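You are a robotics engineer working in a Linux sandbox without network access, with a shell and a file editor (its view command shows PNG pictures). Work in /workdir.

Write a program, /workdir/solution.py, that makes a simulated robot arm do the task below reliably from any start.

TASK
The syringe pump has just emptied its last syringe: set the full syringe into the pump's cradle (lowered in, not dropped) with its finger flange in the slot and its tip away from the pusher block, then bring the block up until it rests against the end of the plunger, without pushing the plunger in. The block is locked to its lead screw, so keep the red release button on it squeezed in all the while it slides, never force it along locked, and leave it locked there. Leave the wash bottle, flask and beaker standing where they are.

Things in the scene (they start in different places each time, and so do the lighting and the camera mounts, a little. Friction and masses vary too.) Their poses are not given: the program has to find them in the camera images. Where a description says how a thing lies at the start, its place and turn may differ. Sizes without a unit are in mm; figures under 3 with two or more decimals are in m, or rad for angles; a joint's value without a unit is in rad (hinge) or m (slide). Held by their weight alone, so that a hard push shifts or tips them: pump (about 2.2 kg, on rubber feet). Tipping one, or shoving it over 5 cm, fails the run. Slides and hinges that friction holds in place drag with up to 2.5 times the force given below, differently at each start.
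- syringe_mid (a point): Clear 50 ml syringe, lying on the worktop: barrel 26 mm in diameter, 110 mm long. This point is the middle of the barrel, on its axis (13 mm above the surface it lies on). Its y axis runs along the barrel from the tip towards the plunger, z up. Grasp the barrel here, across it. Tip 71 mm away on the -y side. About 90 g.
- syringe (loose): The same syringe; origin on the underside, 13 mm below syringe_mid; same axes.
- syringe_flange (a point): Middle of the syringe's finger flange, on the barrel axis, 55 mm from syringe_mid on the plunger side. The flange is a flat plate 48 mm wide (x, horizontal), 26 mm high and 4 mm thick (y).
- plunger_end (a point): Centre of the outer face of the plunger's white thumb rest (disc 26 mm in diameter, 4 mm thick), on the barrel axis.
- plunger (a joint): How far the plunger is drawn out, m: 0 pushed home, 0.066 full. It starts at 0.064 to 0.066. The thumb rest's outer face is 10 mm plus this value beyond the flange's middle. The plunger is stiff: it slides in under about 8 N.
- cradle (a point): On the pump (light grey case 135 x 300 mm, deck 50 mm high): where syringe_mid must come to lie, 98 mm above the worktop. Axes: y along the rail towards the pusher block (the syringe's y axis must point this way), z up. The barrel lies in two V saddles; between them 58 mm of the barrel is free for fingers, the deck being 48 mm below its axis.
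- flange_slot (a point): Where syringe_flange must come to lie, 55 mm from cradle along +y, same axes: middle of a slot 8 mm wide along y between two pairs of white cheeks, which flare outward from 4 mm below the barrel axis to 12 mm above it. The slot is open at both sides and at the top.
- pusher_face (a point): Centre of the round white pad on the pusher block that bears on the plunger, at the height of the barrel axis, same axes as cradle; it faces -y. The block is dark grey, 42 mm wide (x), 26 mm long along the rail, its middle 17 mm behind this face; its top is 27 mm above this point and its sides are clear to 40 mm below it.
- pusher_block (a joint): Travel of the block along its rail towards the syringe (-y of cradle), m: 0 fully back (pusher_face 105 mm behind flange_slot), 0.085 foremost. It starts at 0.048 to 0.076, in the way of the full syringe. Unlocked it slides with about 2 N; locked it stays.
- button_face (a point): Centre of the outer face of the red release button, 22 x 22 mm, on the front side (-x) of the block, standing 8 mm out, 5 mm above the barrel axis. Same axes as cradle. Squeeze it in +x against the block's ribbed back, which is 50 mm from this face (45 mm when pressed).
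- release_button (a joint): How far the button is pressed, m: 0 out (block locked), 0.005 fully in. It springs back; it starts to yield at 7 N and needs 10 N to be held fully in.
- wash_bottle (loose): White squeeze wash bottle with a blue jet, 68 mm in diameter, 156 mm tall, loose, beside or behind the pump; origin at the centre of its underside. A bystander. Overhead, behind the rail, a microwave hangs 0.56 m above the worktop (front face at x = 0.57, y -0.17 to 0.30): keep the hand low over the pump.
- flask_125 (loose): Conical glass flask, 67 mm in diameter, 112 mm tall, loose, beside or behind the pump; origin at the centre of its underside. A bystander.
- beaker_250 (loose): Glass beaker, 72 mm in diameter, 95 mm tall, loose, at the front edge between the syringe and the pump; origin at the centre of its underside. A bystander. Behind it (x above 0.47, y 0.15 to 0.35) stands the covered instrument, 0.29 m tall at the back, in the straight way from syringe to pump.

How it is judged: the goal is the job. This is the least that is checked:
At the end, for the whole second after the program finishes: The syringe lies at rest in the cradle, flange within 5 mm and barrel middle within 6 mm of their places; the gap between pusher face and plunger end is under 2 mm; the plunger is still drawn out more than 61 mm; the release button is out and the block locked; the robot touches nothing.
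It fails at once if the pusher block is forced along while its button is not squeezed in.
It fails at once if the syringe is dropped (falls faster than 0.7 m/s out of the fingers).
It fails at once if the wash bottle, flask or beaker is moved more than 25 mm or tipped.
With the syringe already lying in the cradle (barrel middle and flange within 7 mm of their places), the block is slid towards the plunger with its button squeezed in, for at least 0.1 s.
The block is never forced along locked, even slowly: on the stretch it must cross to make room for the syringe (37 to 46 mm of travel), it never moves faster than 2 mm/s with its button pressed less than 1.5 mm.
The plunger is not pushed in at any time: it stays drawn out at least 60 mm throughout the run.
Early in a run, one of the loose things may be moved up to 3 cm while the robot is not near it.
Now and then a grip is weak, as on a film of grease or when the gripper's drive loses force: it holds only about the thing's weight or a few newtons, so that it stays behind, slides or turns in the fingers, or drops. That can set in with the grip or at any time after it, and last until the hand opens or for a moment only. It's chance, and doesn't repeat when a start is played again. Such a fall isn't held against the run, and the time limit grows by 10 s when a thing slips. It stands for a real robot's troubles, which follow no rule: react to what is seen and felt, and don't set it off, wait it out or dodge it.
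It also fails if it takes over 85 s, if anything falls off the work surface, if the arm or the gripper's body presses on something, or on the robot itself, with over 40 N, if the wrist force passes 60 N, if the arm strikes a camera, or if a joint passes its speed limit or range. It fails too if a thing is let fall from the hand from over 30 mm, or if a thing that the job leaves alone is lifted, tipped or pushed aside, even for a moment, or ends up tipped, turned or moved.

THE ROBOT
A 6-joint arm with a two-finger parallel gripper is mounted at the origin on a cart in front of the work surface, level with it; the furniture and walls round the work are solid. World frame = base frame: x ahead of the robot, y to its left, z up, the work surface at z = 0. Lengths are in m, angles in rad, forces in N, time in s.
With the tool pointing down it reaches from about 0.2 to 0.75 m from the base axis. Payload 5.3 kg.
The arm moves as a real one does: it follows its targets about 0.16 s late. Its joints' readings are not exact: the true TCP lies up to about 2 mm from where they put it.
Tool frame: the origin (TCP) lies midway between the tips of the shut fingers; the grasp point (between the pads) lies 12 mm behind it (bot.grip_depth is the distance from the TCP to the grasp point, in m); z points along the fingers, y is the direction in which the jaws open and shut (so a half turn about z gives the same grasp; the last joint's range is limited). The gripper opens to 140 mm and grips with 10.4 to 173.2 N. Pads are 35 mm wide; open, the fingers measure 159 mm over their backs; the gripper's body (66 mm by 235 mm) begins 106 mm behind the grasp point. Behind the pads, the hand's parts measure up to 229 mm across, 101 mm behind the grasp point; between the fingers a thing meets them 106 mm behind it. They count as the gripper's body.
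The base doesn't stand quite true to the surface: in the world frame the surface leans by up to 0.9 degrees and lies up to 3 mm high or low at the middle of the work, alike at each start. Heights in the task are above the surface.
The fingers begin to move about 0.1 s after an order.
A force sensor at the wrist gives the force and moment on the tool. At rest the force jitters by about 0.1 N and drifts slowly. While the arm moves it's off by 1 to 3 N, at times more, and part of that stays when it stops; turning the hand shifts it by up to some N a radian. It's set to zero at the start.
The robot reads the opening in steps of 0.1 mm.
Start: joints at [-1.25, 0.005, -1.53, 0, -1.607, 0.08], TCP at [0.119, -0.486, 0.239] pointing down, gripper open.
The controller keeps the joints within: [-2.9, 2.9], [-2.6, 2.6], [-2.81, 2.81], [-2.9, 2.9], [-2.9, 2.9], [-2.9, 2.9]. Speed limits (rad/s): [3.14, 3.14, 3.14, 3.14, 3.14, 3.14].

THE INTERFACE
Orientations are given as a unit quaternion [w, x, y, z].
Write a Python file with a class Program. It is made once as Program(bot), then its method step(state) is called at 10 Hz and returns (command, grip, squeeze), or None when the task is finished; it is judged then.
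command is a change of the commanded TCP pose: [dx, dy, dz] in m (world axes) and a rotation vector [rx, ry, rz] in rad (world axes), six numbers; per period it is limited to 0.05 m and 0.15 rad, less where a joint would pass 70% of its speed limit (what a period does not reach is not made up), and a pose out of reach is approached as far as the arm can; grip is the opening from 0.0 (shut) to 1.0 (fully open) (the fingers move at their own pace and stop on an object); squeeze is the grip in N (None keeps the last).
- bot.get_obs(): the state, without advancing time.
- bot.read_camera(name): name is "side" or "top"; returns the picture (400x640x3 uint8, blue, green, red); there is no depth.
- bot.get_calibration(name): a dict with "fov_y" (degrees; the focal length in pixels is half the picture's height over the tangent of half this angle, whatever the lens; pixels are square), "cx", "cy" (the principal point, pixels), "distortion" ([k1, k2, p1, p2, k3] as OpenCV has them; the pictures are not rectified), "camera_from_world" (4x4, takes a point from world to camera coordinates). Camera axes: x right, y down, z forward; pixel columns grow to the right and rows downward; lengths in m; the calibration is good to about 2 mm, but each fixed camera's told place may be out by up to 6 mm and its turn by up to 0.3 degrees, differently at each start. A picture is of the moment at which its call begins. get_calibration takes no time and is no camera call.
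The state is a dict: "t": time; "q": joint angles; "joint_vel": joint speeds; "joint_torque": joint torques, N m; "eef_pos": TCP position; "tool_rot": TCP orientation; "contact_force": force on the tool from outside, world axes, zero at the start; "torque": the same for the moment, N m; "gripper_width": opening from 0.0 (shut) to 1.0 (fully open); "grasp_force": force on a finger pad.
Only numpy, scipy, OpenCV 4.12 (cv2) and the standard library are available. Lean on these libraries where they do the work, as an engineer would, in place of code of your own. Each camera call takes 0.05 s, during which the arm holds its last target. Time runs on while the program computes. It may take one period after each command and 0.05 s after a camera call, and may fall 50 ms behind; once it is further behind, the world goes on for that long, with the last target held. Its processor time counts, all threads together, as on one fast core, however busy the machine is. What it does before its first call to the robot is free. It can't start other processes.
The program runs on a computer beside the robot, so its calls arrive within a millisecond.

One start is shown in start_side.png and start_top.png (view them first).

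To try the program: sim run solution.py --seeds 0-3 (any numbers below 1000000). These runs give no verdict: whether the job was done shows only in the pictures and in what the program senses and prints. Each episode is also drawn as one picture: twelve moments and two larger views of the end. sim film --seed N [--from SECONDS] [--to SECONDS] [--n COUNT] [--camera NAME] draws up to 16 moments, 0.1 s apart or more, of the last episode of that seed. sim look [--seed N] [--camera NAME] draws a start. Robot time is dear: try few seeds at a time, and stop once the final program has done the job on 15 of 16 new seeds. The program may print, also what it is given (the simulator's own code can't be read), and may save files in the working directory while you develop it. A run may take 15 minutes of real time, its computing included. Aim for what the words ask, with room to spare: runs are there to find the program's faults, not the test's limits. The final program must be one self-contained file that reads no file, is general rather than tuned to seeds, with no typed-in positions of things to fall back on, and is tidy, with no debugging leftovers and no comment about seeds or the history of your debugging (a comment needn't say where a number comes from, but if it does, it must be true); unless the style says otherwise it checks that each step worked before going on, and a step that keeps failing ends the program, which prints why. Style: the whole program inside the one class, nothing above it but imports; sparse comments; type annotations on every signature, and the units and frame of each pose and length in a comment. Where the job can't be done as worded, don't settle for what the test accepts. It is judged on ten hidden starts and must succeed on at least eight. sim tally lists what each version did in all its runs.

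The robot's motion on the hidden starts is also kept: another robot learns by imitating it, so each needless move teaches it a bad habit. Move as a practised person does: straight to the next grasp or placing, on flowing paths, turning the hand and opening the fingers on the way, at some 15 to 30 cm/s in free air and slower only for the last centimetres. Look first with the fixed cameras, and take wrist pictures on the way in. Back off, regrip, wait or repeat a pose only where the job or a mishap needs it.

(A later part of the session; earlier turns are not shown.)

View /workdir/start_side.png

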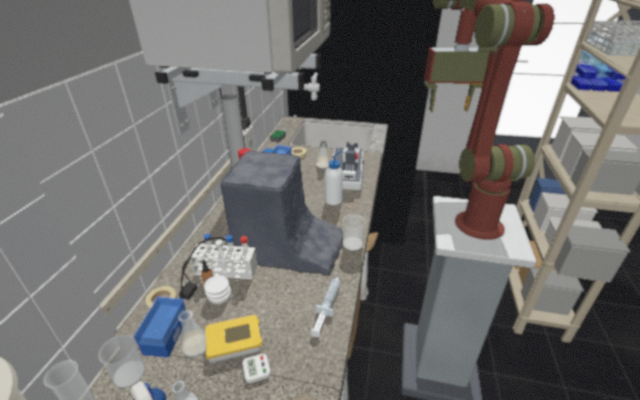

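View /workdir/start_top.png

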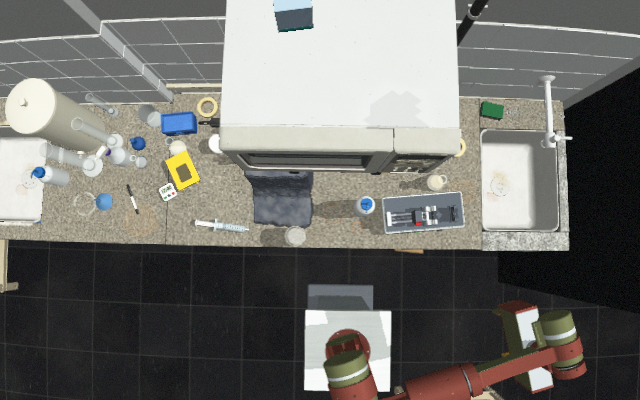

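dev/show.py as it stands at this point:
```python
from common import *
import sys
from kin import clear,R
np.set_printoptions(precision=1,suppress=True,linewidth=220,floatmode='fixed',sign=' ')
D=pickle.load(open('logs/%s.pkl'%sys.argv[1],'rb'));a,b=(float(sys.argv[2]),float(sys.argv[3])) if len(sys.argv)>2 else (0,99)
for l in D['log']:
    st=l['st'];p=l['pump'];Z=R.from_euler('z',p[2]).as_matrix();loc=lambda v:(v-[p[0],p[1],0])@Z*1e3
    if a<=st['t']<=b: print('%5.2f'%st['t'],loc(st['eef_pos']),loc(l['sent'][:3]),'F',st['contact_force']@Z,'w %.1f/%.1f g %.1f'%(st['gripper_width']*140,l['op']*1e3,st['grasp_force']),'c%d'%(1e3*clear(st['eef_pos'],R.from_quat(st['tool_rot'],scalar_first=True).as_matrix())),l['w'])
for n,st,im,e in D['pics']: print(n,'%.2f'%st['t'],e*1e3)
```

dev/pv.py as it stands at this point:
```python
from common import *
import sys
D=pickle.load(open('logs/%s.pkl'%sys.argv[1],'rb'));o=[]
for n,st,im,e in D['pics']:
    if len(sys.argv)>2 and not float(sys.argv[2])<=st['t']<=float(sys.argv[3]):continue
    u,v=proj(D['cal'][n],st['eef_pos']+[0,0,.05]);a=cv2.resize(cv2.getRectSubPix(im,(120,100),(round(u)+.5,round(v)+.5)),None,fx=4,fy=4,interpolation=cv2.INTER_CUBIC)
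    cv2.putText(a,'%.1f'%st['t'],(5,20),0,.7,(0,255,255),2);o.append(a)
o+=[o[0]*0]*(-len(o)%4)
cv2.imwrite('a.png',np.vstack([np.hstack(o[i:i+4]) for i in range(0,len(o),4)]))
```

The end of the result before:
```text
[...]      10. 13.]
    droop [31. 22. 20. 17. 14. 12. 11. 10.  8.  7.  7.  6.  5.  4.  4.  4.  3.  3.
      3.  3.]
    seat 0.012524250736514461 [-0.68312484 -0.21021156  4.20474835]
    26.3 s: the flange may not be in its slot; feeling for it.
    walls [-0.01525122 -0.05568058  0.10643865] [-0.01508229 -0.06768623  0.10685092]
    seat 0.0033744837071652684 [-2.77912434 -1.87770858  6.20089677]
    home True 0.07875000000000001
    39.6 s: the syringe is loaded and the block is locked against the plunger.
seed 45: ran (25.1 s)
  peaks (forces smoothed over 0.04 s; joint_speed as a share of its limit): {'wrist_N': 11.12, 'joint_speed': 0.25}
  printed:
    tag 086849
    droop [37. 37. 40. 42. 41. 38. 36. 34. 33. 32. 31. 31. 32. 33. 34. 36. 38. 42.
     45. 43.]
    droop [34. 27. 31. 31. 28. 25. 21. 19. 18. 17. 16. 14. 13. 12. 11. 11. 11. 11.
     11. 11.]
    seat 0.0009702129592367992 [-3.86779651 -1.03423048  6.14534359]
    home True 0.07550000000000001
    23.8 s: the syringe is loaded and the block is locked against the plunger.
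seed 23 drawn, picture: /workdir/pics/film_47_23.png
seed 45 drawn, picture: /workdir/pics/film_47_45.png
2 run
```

```bash
cd /workdir/dev; python3 show.py 056219 8 42 | cut -c1-190 | awk 'NR%2==0 || /top|side/'; python3 pv.py 056219
```

View /workdir/dev/a.png

```text
 8.15 [-109.5  544.2  231.3] [-107.4  614.4  225.0] F [ 0.3 -0.7  0.2] w 40.0/60.0 g 0.0 c77 _load_syringe/_draw_clear/_go
 8.35 [-107.0  600.5  231.8] [-105.6  667.3  225.0] F [ 0.8  0.6 -0.3] w 55.1/60.0 g 0.0 c75 _load_syringe/_draw_clear/_go
 8.55 [-105.9  653.7  232.2] [-101.9  718.7  225.0] F [-0.8 -0.3 -0.3] w 59.9/60.0 g 0.0 c72 _load_syringe/_draw_clear/_go
 8.75 [-102.7  704.9  232.1] [-99.6 750.8 205.7] F [-0.4 -0.2  0.7] w 60.0/60.0 g 0.0 c87 _load_syringe/_draw_clear/_go
 8.95 [-102.8  739.5  217.5] [-99.2 757.2 160.5] F [ 0.4 -0.2  1.6] w 60.0/60.0 g 0.0 c112 _load_syringe/_draw_clear/_go
 9.15 [-97.8 756.7 180.6] [-99.2 757.2 111.3] F [ 0.8  0.5 -0.1] w 60.0/60.0 g 0.0 c122 _load_syringe/_draw_clear/_go
 9.35 [-97.5 758.7 131.9] [-99.2 757.2  71.6] F [ 0.3  0.0  0.1] w 60.0/60.0 g 0.0 c123 _load_syringe/_draw_clear/_go
 9.55 [-97.2 759.0  90.0] [-99.2 757.2  41.6] F [-0.1 -0.4 -1.1] w 60.0/60.0 g 0.0 c123 _load_syringe/_draw_clear/_go
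 9.75 [-97.0 759.2  56.9] [-99.2 757.2  21.6] F [ 0.6 -0.0  0.3] w 60.0/60.0 g 0.0 c128 _load_syringe/_draw_clear/_go
 9.95 [-98.1 757.7  29.9] [-99.2 757.2  10.7] F [-0.8  0.2 -0.5] w 60.0/60.0 g 0.0 c138 _load_syringe/_draw_clear/_wait
10.15 [-99.0 757.2  14.7] [-99.2 757.2   6.0] F [ 0.1 -0.0 -0.7] w 60.0/60.0 g 0.0 c146 _load_syringe/_draw_clear/_wait
10.35 [-99.2 757.1   7.9] [-99.2 757.2   6.0] F [ 0.1 -0.7 -0.7] w 60.0/44.0 g 0.0 c150 _load_syringe/_draw_clear/_wait
10.55 [-99.2 757.1   6.7] [-99.2 757.2   6.0] F [-0.1 -0.2  0.7] w 47.6/44.0 g 12.4 c150 _load_syringe/_draw_clear/_wait
10.75 [-99.2 757.1   6.7] [-98.4 762.8   6.2] F [-0.6 -0.3  3.9] w 47.6/44.0 g 12.0 c150 _load_syringe/_draw_clear/_go
10.95 [-98.0 759.4   6.5] [-96.6 775.8   6.8] F [-0.6 -5.8 21.0] w 47.6/44.0 g 12.1 c152 _load_syringe/_draw_clear/_go
11.15 [-95.1 771.8   6.5] [-94.6 790.7   7.5] F [-0.2 -4.5 17.0] w 47.6/44.0 g 12.1 c158 _load_syringe/_draw_clear/_go
11.35 [-93.4 785.8   6.5] [-93.3 800.0   7.9] F [-0.7 -2.8 13.7] w 47.6/44.0 g 12.0 c165 _load_syringe/_draw_clear/_wait
11.55 [-92.2 796.4   6.5] [-93.0 801.8   8.0] F [ 0.2 -3.2 12.0] w 47.6/44.0 g 12.0 c172 _load_syringe/_draw_clear/_wait
11.75 [-91.8 800.2   6.5] [-93.0 801.8   8.0] F [ 0.0 -2.7 11.3] w 47.6/60.0 g 12.0 c174 _load_syringe/_draw_clear/_wait
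11.95 [-92.9 799.7   6.1] [-93.0 801.8  22.7] F [-0.2 -0.5 -0.3] w 59.7/60.0 g 0.0 c175 _load_syringe/_draw_clear/_go
12.15 [-93.7 799.0  14.0] [-93.0 801.8  57.0] F [-0.5 -0.6 -2.3] w 60.0/60.0 g 0.0 c172 _load_syringe/_draw_clear/_go
12.35 [-92.6 800.1  45.4] [-93.0 801.8  91.3] F [-0.0 -0.8  0.1] w 60.0/60.0 g 0.0 c160 _load_syringe/_draw_clear/_wait
12.55 [-91.9 800.9  81.3] [-93.0 801.8 106.0] F [ 0.4 -0.8  0.9] w 60.0/60.0 g 0.0 c152 _load_syringe/_draw_clear/_wait
12.80 [-92.9 801.2 103.6] [-94.8 786.3 103.3] F [-0.2 -0.5 -0.0] w 60.0/40.0 g 0.0 c150 _load_syringe/_pick/_go
13.00 [-96.5 791.4 107.0] [-98.3 755.4  93.4] F [-1.2  0.2  1.2] w 40.6/40.0 g 0.0 c146 _load_syringe/_pick/_go
13.25 [-99.1 762.6  97.7] [-100.1  739.9   68.7] F [-0.6 -1.0  0.8] w 40.0/40.0 g 0.0 c129 _load_syringe/_pick/_go
13.45 [-100.9  744.5   76.9] [-100.1  739.9   36.9] F [-0.6 -1.0  0.5] w 40.0/40.0 g 0.0 c119 _load_syringe/_pick/_go
13.65 [-99.6 741.9  51.1] [-100.2  739.9   17.5] F [ 0.4 -0.9 -0.9] w 40.0/40.0 g 0.0 c122 _load_syringe/_pick/_go
13.85 [-99.9 740.5  25.7] [-100.2  739.9    8.8] F [ 0.2 -0.7 -0.9] w 40.0/40.0 g 0.0 c132 _load_syringe/_pick/_wait
14.05 [-100.1  739.8   12.3] [-100.2  739.9    5.0] F [-0.2  0.0 -0.4] w 40.0/40.0 g 0.0 c139 _load_syringe/_pick/_wait
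14.25 [-100.1  739.6    6.6] [-100.2  739.9    5.0] F [-0.3 -0.2 -0.7] w 40.0/0.0 g 0.0 c142 _load_syringe/_pick/_wait
14.45 [-100.0  739.6    5.6] [-100.2  739.9    5.0] F [-0.4  0.2  0.3] w 25.5/0.0 g 35.0 c142 _load_syringe/_pick/_wait
14.75 [-102.3  739.7    5.6] [-102.4  740.0   25.6] F [-0.2  0.0 -0.1] w 25.8/0.0 g 5.2 c142 _load_syringe/_carry/_go
14.95 [-105.3  736.6   13.1] [-102.4  740.0   73.7] F [-0.5 -1.3 -2.7] w 25.7/0.0 g 4.7 c138 _load_syringe/_carry/_go
15.15 [-103.2  738.8   54.0] [-102.4  740.0   73.7] F [-0.4 -0.2  3.6] w 0.8/40.0 g 0.0 c120 _load_syringe/_stand_back/_wait
15.35 [-103.0  739.0   70.5] [-102.4  740.0   92.7] F [-0.2 -0.4 -0.3] w 37.1/40.0 g 0.0 c116 _load_syringe/_stand_back/_go
15.55 [-102.9  739.1   87.3] [-102.4  740.0  136.8] F [-0.2  0.6 -1.3] w 39.9/40.0 g 0.0 c114 _load_syringe/_stand_back/_go
15.75 [-102.2  739.8  126.0] [-102.4  740.0  187.2] F [-0.6 -0.3  0.2] w 40.0/40.0 g 0.0 c114 _load_syringe/_stand_back/_go
15.95 [-101.9  740.1  174.9] [-112.8  734.8  218.7] F [ 0.0  1.3  1.4] w 40.0/40.0 g 0.0 c114 _load_syringe/_stand_back/_go
16.15 [-108.1  734.2  211.3] [-143.4  709.6  225.0] F [-0.0 -2.0 -2.8] w 40.0/40.0 g 0.0 c114 _load_syringe/_stand_back/_go
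16.35 [-131.7  715.6  228.7] [-183.7  669.5  225.0] F [ 1.9  1.2  0.3] w 40.0/40.0 g 0.0 c120 _load_syringe/_stand_back/_go
16.55 [-171.2  678.1  230.8] [-223.9  629.4  225.0] F [ 0.5 -0.6 -0.4] w 40.0/40.0 g 0.0 c140 _load_syringe/_stand_back/_go
16.75 [-210.2  639.9  231.3] [-259.2  594.3  225.0] F [ 1.3 -0.8 -0.7] w 40.0/40.0 g 0.0 c177 _load_syringe/_stand_back/_wait
16.95 [-246.8  603.8  231.3] [-274.3  579.3  225.0] F [-2.1 -1.3  0.4] w 40.0/40.0 g 0.0 c214 _load_syringe/_stand_back/_wait
17.15 [-266.7  584.3  230.7] [-274.3  579.3  225.0] F [-1.6 -1.6  1.0] w 40.0/40.0 g 0.0 c235 _load_syringe/_stand_back/_wait
17.48 [-273.3  579.6  226.6] [-260.2  592.6  225.0] F [ 0.0 -0.5  0.5] w 40.0/40.0 g 0.0 c239 _load_syringe/_pick/_go
17.68 [-267.6  585.9  225.0] [-227.2  623.5  225.0] F [-1.7 -1.6  0.2] w 40.0/40.0 g 0.0 c230 _load_syringe/_pick/_go
17.88 [-240.7  613.5  225.7] [-189.5  658.8  225.0] F [-0.8 -0.3 -1.2] w 40.0/40.0 g 0.0 c203 _load_syringe/_pick/_go
18.07 [-204.5  648.2  226.1] [-151.8  694.1  225.0] F [-0.3 -0.3 -0.7] w 40.0/40.0 g 0.0 c166 _load_syringe/_pick/_go
18.27 [-166.7  684.2  226.3] [-118.8  724.9  218.5] F [-0.3 -0.7 -1.1] w 40.0/40.0 g 0.0 c135 _load_syringe/_pick/_go
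18.48 [-132.8  716.3  221.3] [-104.6  738.2  186.0] F [-0.7 -0.1  1.5] w 40.0/40.0 g 0.0 c121 _load_syringe/_pick/_go
18.68 [-112.8  735.0  196.1] [-104.6  738.2  134.0] F [ 1.4  0.4  2.3] w 40.0/40.0 g 0.0 c118 _load_syringe/_pick/_go
18.93 [-107.1  740.2  144.9] [-104.6  738.2   88.4] F [ 0.1 -0.5  0.8] w 40.0/40.0 g 0.0 c118 _load_syringe/_pick/_go
19.12 [-106.4  740.9  104.4] [-104.7  738.1   51.2] F [ 1.3 -1.8 -0.4] w 40.0/40.0 g 0.0 c118 _load_syringe/_pick/_go
19.32 [-106.4  740.9   65.7] [-104.7  738.1   25.6] F [-0.1 -0.2 -0.3] w 40.0/40.0 g 0.0 c121 _load_syringe/_pick/_go
19.52 [-105.8  740.4   35.8] [-104.7  738.1   12.5] F [ 0.5 -0.2 -0.7] w 40.0/40.0 g 0.0 c129 _load_syringe/_pick/_go
19.73 [-105.1  738.6   17.3] [-104.7  738.1    6.2] F [-0.7 -0.2 -0.3] w 40.0/40.0 g 0.0 c137 _load_syringe/_pick/_wait
19.93 [-104.6  737.9    8.7] [-104.7  738.1    5.0] F [-0.5 -0.1 -0.1] w 40.0/40.0 g 0.0 c141 _load_syringe/_pick/_wait
20.12 [-104.6  737.8    5.9] [-104.7  738.1    5.0] F [-0.2 -0.3 -0.2] w 40.0/0.0 g 0.0 c142 _load_syringe/_pick/_wait
20.32 [-104.6  737.7    5.7] [-104.8  738.0   11.9] F [-0.2 -0.5  0.3] w 25.5/0.0 g 35.0 c143 _load_syringe/_carry/_go
20.62 [-105.1  737.3    5.8] [-104.8  738.0   46.2] F [ 0.4  0.6 -2.1] w 25.5/0.0 g 35.0 c143 _load_syringe/_carry/_go
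20.82 [-106.9  735.4   31.7] [-104.8  738.0  101.2] F [ 0.5  0.6 -2.4] w 25.5/0.0 g 35.0 c129 _load_syringe/_carry/_go
21.02 [-105.5  736.8   82.5] [-104.8  738.0  156.2] F [ 0.5 -0.2 -1.5] w 25.5/0.0 g 35.0 c115 _load_syringe/_carry/_go
21.23 [-104.9  737.5  137.3] [-105.1  731.2  204.4] F [-0.6 -1.2 -1.8] w 25.5/0.0 g 35.0 c114 _load_syringe/_carry/_go
21.43 [-104.9  732.8  187.1] [-107.0  697.1  225.0] F [ 0.1  1.3  0.7] w 25.5/0.0 g 35.0 c111 _load_syringe/_carry/_go
21.62 [-104.2  706.6  219.1] [-109.4  642.4  225.0] F [-0.4  1.3  1.6] w 25.5/0.0 g 35.0 c91 _load_syringe/_carry/_go
21.88 [-106.7  654.2  226.4] [-109.6  587.3  225.0] F [-0.5  0.3 -0.4] w 25.5/0.0 g 35.0 c70 _load_syringe/_carry/_go
22.07 [-108.2  600.4  226.8] [-108.2  531.9  225.0] F [-0.5 -1.1 -2.0] w 25.5/0.0 g 35.0 c72 _load_syringe/_carry/_go
22.27 [-107.3  545.2  227.0] [-106.9  476.5  225.0] F [ 0.3  0.5 -2.0] w 25.5/0.0 g 35.0 c72 _load_syringe/_carry/_go
22.48 [-105.1  490.1  227.1] [-105.5  421.1  225.0] F [-0.7 -0.3 -1.8] w 25.5/0.0 g 35.0 c73 _load_syringe/_carry/_go
22.68 [-102.7  435.0  227.1] [-104.1  365.7  225.0] F [-0.4  0.0 -0.6] w 25.5/0.0 g 35.0 c75 _load_syringe/_carry/_go
22.88 [-100.5  379.5  227.1] [-102.7  310.3  225.0] F [ 0.5 -0.5 -1.8] w 25.5/0.0 g 35.0 c78 _load_syringe/_carry/_go
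23.07 [-99.7 323.8 227.1] [-101.3  254.9  225.0] F [ 0.2 -1.9 -1.4] w 25.5/0.0 g 35.0 c82 _load_syringe/_carry/_go
23.27 [-101.9  268.5  226.7] [-99.9 199.5 225.0] F [ 0.5 -1.3 -0.4] w 25.5/0.0 g 35.0 c73 _load_syringe/_carry/_go
23.48 [-101.7  213.5  227.1] [-98.5 144.1 225.0] F [-0.1 -0.1 -0.4] w 25.5/0.0 g 35.0 c58 _load_syringe/_carry/_go
23.68 [-101.1  158.7  227.4] [-97.2  88.7 225.0] F [-0.2  0.6 -1.5] w 25.5/0.0 g 35.0 c44 _load_syringe/_carry/_go
23.88 [-99.6 103.6 227.7] [-95.8  33.3 225.0] F [-0.1 -1.0 -1.2] w 25.5/0.0 g 35.0 c33 _load_syringe/_carry/_go
24.07 [-96.6  47.7 228.0] [-91.3 -16.4 222.1] F [-0.2 -0.8  0.3] w 25.5/0.0 g 35.0 c39 _load_syringe/_carry/_go
24.32 [-92.5  -6.1 226.1] [-74.3 -43.0 207.5] F [-0.2 -1.0 -0.3] w 25.5/0.0 g 35.0 c85 _load_syringe/_carry/_go
24.52 [-82.0 -33.9 214.6] [-47.9 -52.3 184.2] F [-0.7 -1.5 -0.1] w 25.5/0.0 g 35.0 c101 _load_syringe/_carry/_go
24.73 [-59.9 -49.7 193.6] [-24.9 -60.5 162.0] F [-0.3 -0.1 -1.1] w 25.5/0.0 g 35.0 c104 _load_syringe/_seat/_go
24.93 [-37.1 -59.8 171.3] [-15.0 -64.0 144.5] F [-0.2 -0.7 -2.1] w 25.5/0.0 g 35.0 c108 _load_syringe/_seat/_go
25.18 [-18.6 -63.7 148.2] [-14.9 -63.6 131.2] F [-0.2  0.1 -2.3] w 25.5/0.0 g 35.0 c110 _load_syringe/_seat/_go
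25.38 [-12.7 -65.7 137.9] [-15.0 -64.0 112.4] F [ 0.2  0.4 -0.0] w 25.5/0.0 g 35.0 c109 _load_syringe/_seat/_lower/_nudge
25.57 [-14.3 -64.6 117.2] [-15.0 -64.0 108.1] F [-0.5 -0.2 -2.5] w 25.5/0.0 g 35.0 c111 _load_syringe/_seat/_lower/_nudge
25.77 [-14.7 -64.3 110.1] [-15.0 -64.0 105.3] F [-0.6 -0.1 -1.3] w 25.5/0.0 g 35.0 c111 _load_syringe/_seat/_lower/_nudge
25.98 [-14.8 -64.3 106.7] [-15.0 -64.0 102.5] F [-0.3 -0.0 -1.2] w 25.5/0.0 g 35.0 c111 _load_syringe/_seat/_lower/_nudge
26.18 [-14.8 -64.2 103.8] [-15.0 -64.0  99.7] F [-0.5 -0.4 -1.3] w 25.5/0.0 g 35.0 c112 _load_syringe/_seat/_lower/_nudge
26.38 [-14.7 -64.3 102.2] [-14.8 -64.2 105.5] F [-1.4 -0.2  5.3] w 25.5/0.0 g 35.0 c112 _load_syringe/_seat/_centre_flange/_feel/_nudge
26.57 [-14.7 -64.3 102.2] [-14.8 -64.2 108.5] F [-1.3 -0.4  5.2] w 25.5/0.0 g 35.0 c112 _load_syringe/_seat/_centre_flange/_feel/_nudge
26.77 [-15.2 -64.0 103.6] [-14.8 -64.2 111.5] F [-0.3 -0.1 -1.3] w 25.5/0.0 g 35.0 c112 _load_syringe/_seat/_centre_flange/_feel/_nudge
26.98 [-15.1 -64.0 107.4] [-15.4 -63.8 105.8] F [ 0.4  0.1 -0.4] w 25.5/0.0 g 35.0 c111 _load_syringe/_seat/_centre_flange/_wait
27.18 [-15.1 -64.0 107.4] [-15.4 -63.8 105.8] F [-0.4  0.2 -0.9] w 25.5/0.0 g 35.0 c111 _load_syringe/_seat/_centre_flange/_wait
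27.38 [-15.4 -63.8 106.4] [-15.4 -62.6 105.8] F [-0.1 -0.3 -1.6] w 25.5/0.0 g 35.0 c112 _load_syringe/_seat/_centre_flange/_feel/_nudge
27.57 [-16.1 -63.3 104.3] [-15.4 -61.4 105.8] F [-0.1 -0.3 -2.3] w 25.5/0.0 g 35.0 c112 _load_syringe/_seat/_centre_flange/_feel/_nudge
27.77 [-16.0 -62.3 105.2] [-15.4 -60.2 105.8] F [-0.2 -0.1 -1.0] w 25.5/0.0 g 35.0 c110 _load_syringe/_seat/_centre_flange/_feel/_nudge
27.98 [-15.5 -60.9 106.1] [-15.4 -59.0 105.8] F [ 0.2 -0.5 -1.4] w 25.5/0.0 g 35.0 c108 _load_syringe/_seat/_centre_flange/_feel/_nudge
28.18 [-15.4 -59.6 106.3] [-15.4 -57.8 105.8] F [-0.2 -0.1 -1.5] w 25.5/0.0 g 35.0 c106 _load_syringe/_seat/_centre_flange/_feel/_nudge
28.38 [-15.3 -58.4 106.3] [-15.4 -56.6 105.8] F [ 0.2 -0.3 -1.2] w 25.5/0.0 g 35.0 c105 _load_syringe/_seat/_centre_flange/_feel/_nudge
28.57 [-15.3 -57.2 106.3] [-15.4 -55.4 105.8] F [-0.0 -0.4 -1.4] w 25.5/0.0 g 35.0 c104 _load_syringe/_seat/_centre_flange/_feel/_nudge
28.77 [-15.4 -56.0 106.3] [-15.4 -54.2 105.8] F [-0.2 -0.4 -1.5] w 25.5/0.0 g 35.0 c103 _load_syringe/_seat/_centre_flange/_feel/_nudge
28.98 [-15.2 -55.6 106.6] [-15.3 -56.9 106.4] F [-0.3 -2.6 -0.3] w 25.5/0.0 g 35.0 c102 _load_syringe/_seat/_centre_flange/_feel/_nudge
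29.18 [-15.2 -55.5 106.6] [-15.3 -58.1 106.4] F [-0.3 -2.6 -0.4] w 25.5/0.0 g 35.0 c102 _load_syringe/_seat/_centre_flange/_feel/_nudge
29.38 [-14.1 -56.1 107.8] [-15.3 -59.3 106.4] F [-0.7 -0.1 -1.1] w 25.5/0.0 g 35.0 c102 _load_syringe/_seat/_centre_flange/_feel/_nudge
29.57 [-12.5 -58.3 109.3] [-15.3 -60.5 106.4] F [ 0.0 -0.3 -0.9] w 25.5/0.0 g 35.0 c103 _load_syringe/_seat/_centre_flange/_feel/_nudge
29.77 [-14.2 -59.9 107.7] [-15.3 -61.7 106.4] F [-0.1 -0.2 -1.3] w 25.5/0.0 g 35.0 c106 _load_syringe/_seat/_centre_flange/_feel/_nudge
29.98 [-14.8 -61.4 106.9] [-15.3 -62.9 106.4] F [-0.5 -0.3 -1.1] w 25.5/0.0 g 35.0 c108 _load_syringe/_seat/_centre_flange/_feel/_nudge
30.18 [-15.0 -62.6 106.8] [-15.3 -64.1 106.4] F [-0.3 -0.1 -1.1] w 25.5/0.0 g 35.0 c110 _load_syringe/_seat/_centre_flange/_feel/_nudge
30.38 [-15.0 -63.8 106.8] [-15.3 -65.3 106.4] F [-0.1  0.2 -1.3] w 25.5/0.0 g 35.0 c111 _load_syringe/_seat/_centre_flange/_feel/_nudge
30.57 [-15.0 -65.0 106.9] [-15.3 -66.5 106.4] F [-0.2  0.2 -1.1] w 25.5/0.0 g 35.0 c112 _load_syringe/_seat/_centre_flange/_feel/_nudge
30.77 [-15.0 -66.1 106.9] [-15.3 -67.7 106.4] F [-0.0 -0.1 -0.8] w 25.5/0.0 g 35.0 c114 _load_syringe/_seat/_centre_flange/_feel/_nudge
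30.98 [-15.0 -67.3 106.9] [-15.3 -68.9 106.4] F [ 0.1  0.0 -0.6] w 25.5/0.0 g 35.0 c115 _load_syringe/_seat/_centre_flange/_feel/_nudge
31.18 [-15.1 -67.8 106.8] [-15.1 -61.7 106.9] F [ 0.2  2.8  0.1] w 25.5/0.0 g 35.0 c116 _load_syringe/_seat/_centre_flange/_wait
31.38 [-16.2 -65.3 104.8] [-15.1 -61.7 106.9] F [-0.5 -0.1 -1.9] w 25.5/0.0 g 35.0 c114 _load_syringe/_seat/_centre_flange/_wait
31.57 [-16.5 -62.6 105.6] [-15.1 -61.7 106.9] F [-0.1 -0.3 -1.2] w 25.5/0.0 g 35.0 c111 _load_syringe/_seat/_centre_flange/_wait
31.77 [-16.1 -61.3 106.9] [-15.1 -61.7 106.9] F [-0.2 -0.5 -1.3] w 25.5/0.0 g 35.0 c109 _load_syringe/_seat/_centre_flange/_wait
31.98 [-15.1 -61.4 107.2] [-15.1 -61.7 104.1] F [ 0.1 -0.3 -0.9] w 25.7/0.0 g 12.0 c109 _load_syringe/_seat/_lower/_nudge
32.17 [-14.8 -61.5 105.6] [-15.1 -61.7 101.3] F [-0.5  0.1 -1.1] w 25.7/0.0 g 12.0 c109 _load_syringe/_seat/_lower/_nudge
32.38 [-14.9 -62.2 103.7] [-15.1 -61.7  98.5] F [-0.4 -0.3 -1.1] w 25.7/0.0 g 12.0 c109 _load_syringe/_seat/_lower/_nudge
32.58 [-14.8 -62.3 101.7] [-15.1 -61.7  95.7] F [-0.4 -0.4 -0.9] w 25.7/0.0 g 12.0 c109 _load_syringe/_seat/_lower/_nudge
32.77 [-14.6 -62.4  99.7] [-15.1 -61.7  92.9] F [-0.2 -0.4 -1.1] w 25.7/0.0 g 12.0 c109 _load_syringe/_seat/_lower/_nudge
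32.98 [-14.6 -62.4  96.3] [-15.1 -61.7  90.6] F [-0.1 -0.5 -0.8] w 25.7/0.0 g 12.0 c110 _load_syringe/_seat/_lower/_nudge
33.17 [-14.7 -62.4  93.4] [-14.7 -62.4  93.4] F [-2.3 -2.3  5.6] w 25.7/60.0 g 12.0 c111 _load_syringe/_seat/_open/_wait
33.38 [-14.9 -62.2  92.0] [-14.7 -62.4  97.1] F [-0.1 -0.2 -0.1] w 44.3/60.0 g 0.0 c111 _bring_block_up/_go
33.58 [-14.8 -62.3  93.4] [-14.7 -62.4 115.9] F [ 0.0  0.6 -0.7] w 59.7/60.0 g 0.0 c111 _bring_block_up/_go
33.77 [-15.4 -61.9 106.7] [-14.8 -55.6 142.5] F [-0.4 -0.3 -0.7] w 60.0/76.0 g 0.0 c110 _bring_block_up/_grip_block/_go
33.98 [-16.6 -59.6 133.4] [-15.3 -21.3 155.8] F [ 0.3 -1.9  0.3] w 72.7/76.0 g 0.0 c108 _bring_block_up/_grip_block/_go
34.17 [-17.0 -32.7 151.1] [-16.0  33.5 159.1] F [-0.8 -0.7  0.2] w 75.9/76.0 g 0.0 c105 _bring_block_up/_grip_block/_go
34.38 [-14.8  15.3 159.7] [-16.7  81.4 158.6] F [ 1.2 -1.0  1.6] w 76.0/76.0 g 0.0 c99 _bring_block_up/_grip_block/_go
34.58 [-14.3  64.1 161.1] [-17.0 102.0 143.1] F [ 0.6  1.3  1.2] w 76.0/76.0 g 0.0 c92 _bring_block_up/_grip_block/_go
34.83 [-18.8  97.7 146.4] [-17.0 101.8 119.0] F [-1.3  0.8  1.2] w 76.0/76.0 g 0.0 c87 _bring_block_up/_grip_block/_go
35.02 [-17.3 100.5 128.9] [-17.0 101.2 100.6] F [-0.5  0.6  0.4] w 76.0/76.0 g 0.0 c86 _bring_block_up/_grip_block/_go
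35.23 [-16.7 100.8 108.8] [-17.0  97.5  93.1] F [-0.2 -0.6 -0.3] w 76.0/76.0 g 0.0 c88 _bring_block_up/_grip_block/_go
35.42 [-16.0 100.2  96.6] [-17.0  92.2  93.1] F [ 0.2  0.3 -0.7] w 76.0/58.0 g 0.0 c92 _bring_block_up/_grip_block/_wait
35.62 [-18.4  96.8  91.3] [-17.0  90.0  93.1] F [-1.2  0.9 -1.1] w 62.0/58.0 g 0.0 c99 _bring_block_up/_grip_block/_wait
35.83 [-16.6  91.7  92.2] [-17.0  90.0  93.1] F [ 0.4 -0.8  0.1] w 58.1/52.0 g 0.0 c103 _bring_block_up/_grip_block/_follow_rail/_nudge
36.02 [-16.5  90.3  92.9] [-17.3  90.0  93.1] F [-7.7  1.7  0.3] w 52.9/48.0 g 3.9 c104 _bring_block_up/_grip_block/_follow_rail/_nudge
36.23 [-16.8  90.2  92.9] [-17.9  90.0  93.1] F [-8.6  2.3 -0.9] w 48.4/44.0 g 4.4 c104 _bring_block_up/_grip_block/_follow_rail/_nudge
36.42 [-16.6  90.0  93.0] [-18.0  90.0  92.8] F [ 5.7  1.1 -4.9] w 44.9/0.0 g 16.0 c104 _bring_block_up/_grip_block/_follow_rail/_nudge
36.62 [-16.6  90.0  93.0] [-17.7  87.0  92.2] F [ 5.7  1.1 -5.1] w 44.9/0.0 g 16.0 c104 _bring_block_up/_slide_up/_follow_rail/_nudge
36.83 [-16.4  88.4  92.9] [-17.7  84.2  92.4] F [-3.4  2.3  3.9] w 44.9/0.0 g 16.0 c106 _bring_block_up/_slide_up/_follow_rail/_nudge
37.02 [-16.4  85.5  92.9] [-17.8  82.3  92.5] F [-1.4  2.4  1.4] w 44.9/0.0 g 16.0 c109 _bring_block_up/_slide_up/_follow_rail/_nudge
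37.23 [-16.5  82.7  92.9] [-17.7  81.2  92.5] F [ 2.2  2.6  0.0] w 44.9/0.0 g 16.0 c111 _bring_block_up/_slide_up/_follow_rail/_nudge
37.42 [-16.5  81.4  92.9] [-17.5  80.5  92.5] F [ 4.8  2.7 -1.4] w 44.9/0.0 g 16.0 c112 _bring_block_up/_slide_up/_follow_rail/_nudge
37.62 [-16.5  80.6  92.9] [-17.3  79.8  92.5] F [ 4.1  2.7 -1.0] w 44.9/0.0 g 16.0 c113 _bring_block_up/_slide_up/_follow_rail/_nudge
37.83 [-16.5  79.9  92.9] [-17.1  79.1  92.5] F [ 4.2  2.6 -0.7] w 44.9/0.0 g 16.0 c114 _bring_block_up/_slide_up/_follow_rail/_nudge
38.02 [-16.5  79.2  93.0] [-16.8  78.4  92.4] F [ 4.4  2.6 -1.4] w 44.9/0.0 g 16.0 c115 _bring_block_up/_slide_up/_follow_rail/_nudge
38.23 [-16.5  78.6  93.0] [-16.7  77.8  92.4] F [ 3.5  3.0 -0.5] w 44.9/0.0 g 16.0 c116 _bring_block_up/_slide_up/_follow_rail/_nudge
38.42 [-16.5  78.2  93.0] [-16.5  78.2  93.0] F [ 3.5  4.9  0.0] w 44.9/0.0 g 15.9 c116 _bring_block_up/_slide_up
38.62 [-16.5  78.2  93.0] [-16.5  78.2  93.0] F [ 3.8  5.1 -1.1] w 44.9/76.0 g 15.9 c116 _bring_block_up/_open/_wait
38.88 [-18.7  77.1  93.1] [-16.5  78.2 104.2] F [-0.9  0.2 -0.5] w 75.5/76.0 g 0.0 c117 _bring_block_up/_go
39.08 [-17.8  76.4  98.7] [-16.5  78.2 130.5] F [-0.2  0.2 -0.7] w 76.0/76.0 g 0.0 c116 _bring_block_up/_go
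39.27 [-18.0  76.4 120.8] [-16.5  78.2 149.2] F [-0.0  0.2  0.3] w 76.0/76.0 g 0.0 c113 _bring_block_up/_wait
39.48 [-17.0  76.5 144.4] [-16.5  78.2 153.0] F [-0.0  0.4  1.0] w 76.0/76.0 g 0.0 c111 _bring_block_up/_wait
side 0.00 [ 0.0  0.0  0.0  0.0  0.0  0.0]
top 0.05 [ 0.0  0.0  0.0  0.0  0.0  0.0]
top 1.00 [ 0.0  0.0 -0.0  0.0 -0.0  0.0]
top 2.05 [ 0.2  0.1  0.3  0.1 -0.0  0.0]
top 5.30 [ 1.4  1.1  3.3  1.1  0.1  1.0]
top 7.70 [ 1.4  1.1  3.3  1.1  0.1  1.0]
top 12.65 [ 1.3  1.1  1.9  1.6  1.9  2.7]
top 13.00 [ 1.6  1.0  2.4  1.4  1.9  1.9]
top 14.55 [ 1.6  1.0  2.5  1.4  1.8  1.9]
side 14.55 [ 1.4  0.9  2.4  1.5  1.7  1.9]
top 17.25 [ 1.4  0.9  2.4  1.5  1.7  1.9]
top 18.77 [ 1.3  1.4  2.5  0.6  1.6  2.0]
top 20.32 [ 1.3  1.3  2.5  0.6  1.5  1.9]
side 20.32 [ 1.1  1.4  2.5  0.6  1.5  2.0]
side 21.62 [ 1.1  1.4  2.5  0.6  1.5  2.0]
side 24.07 [ 1.1  1.4  2.5  0.6  1.5  2.0]
top 25.02 [ 1.1  1.4  2.5  0.6  1.5  2.0]
top 34.67 [ 1.1  1.5  2.3 -0.1  1.2  2.8]
top 38.73 [ 1.1  1.4  2.3  0.2  1.3  2.6]
```

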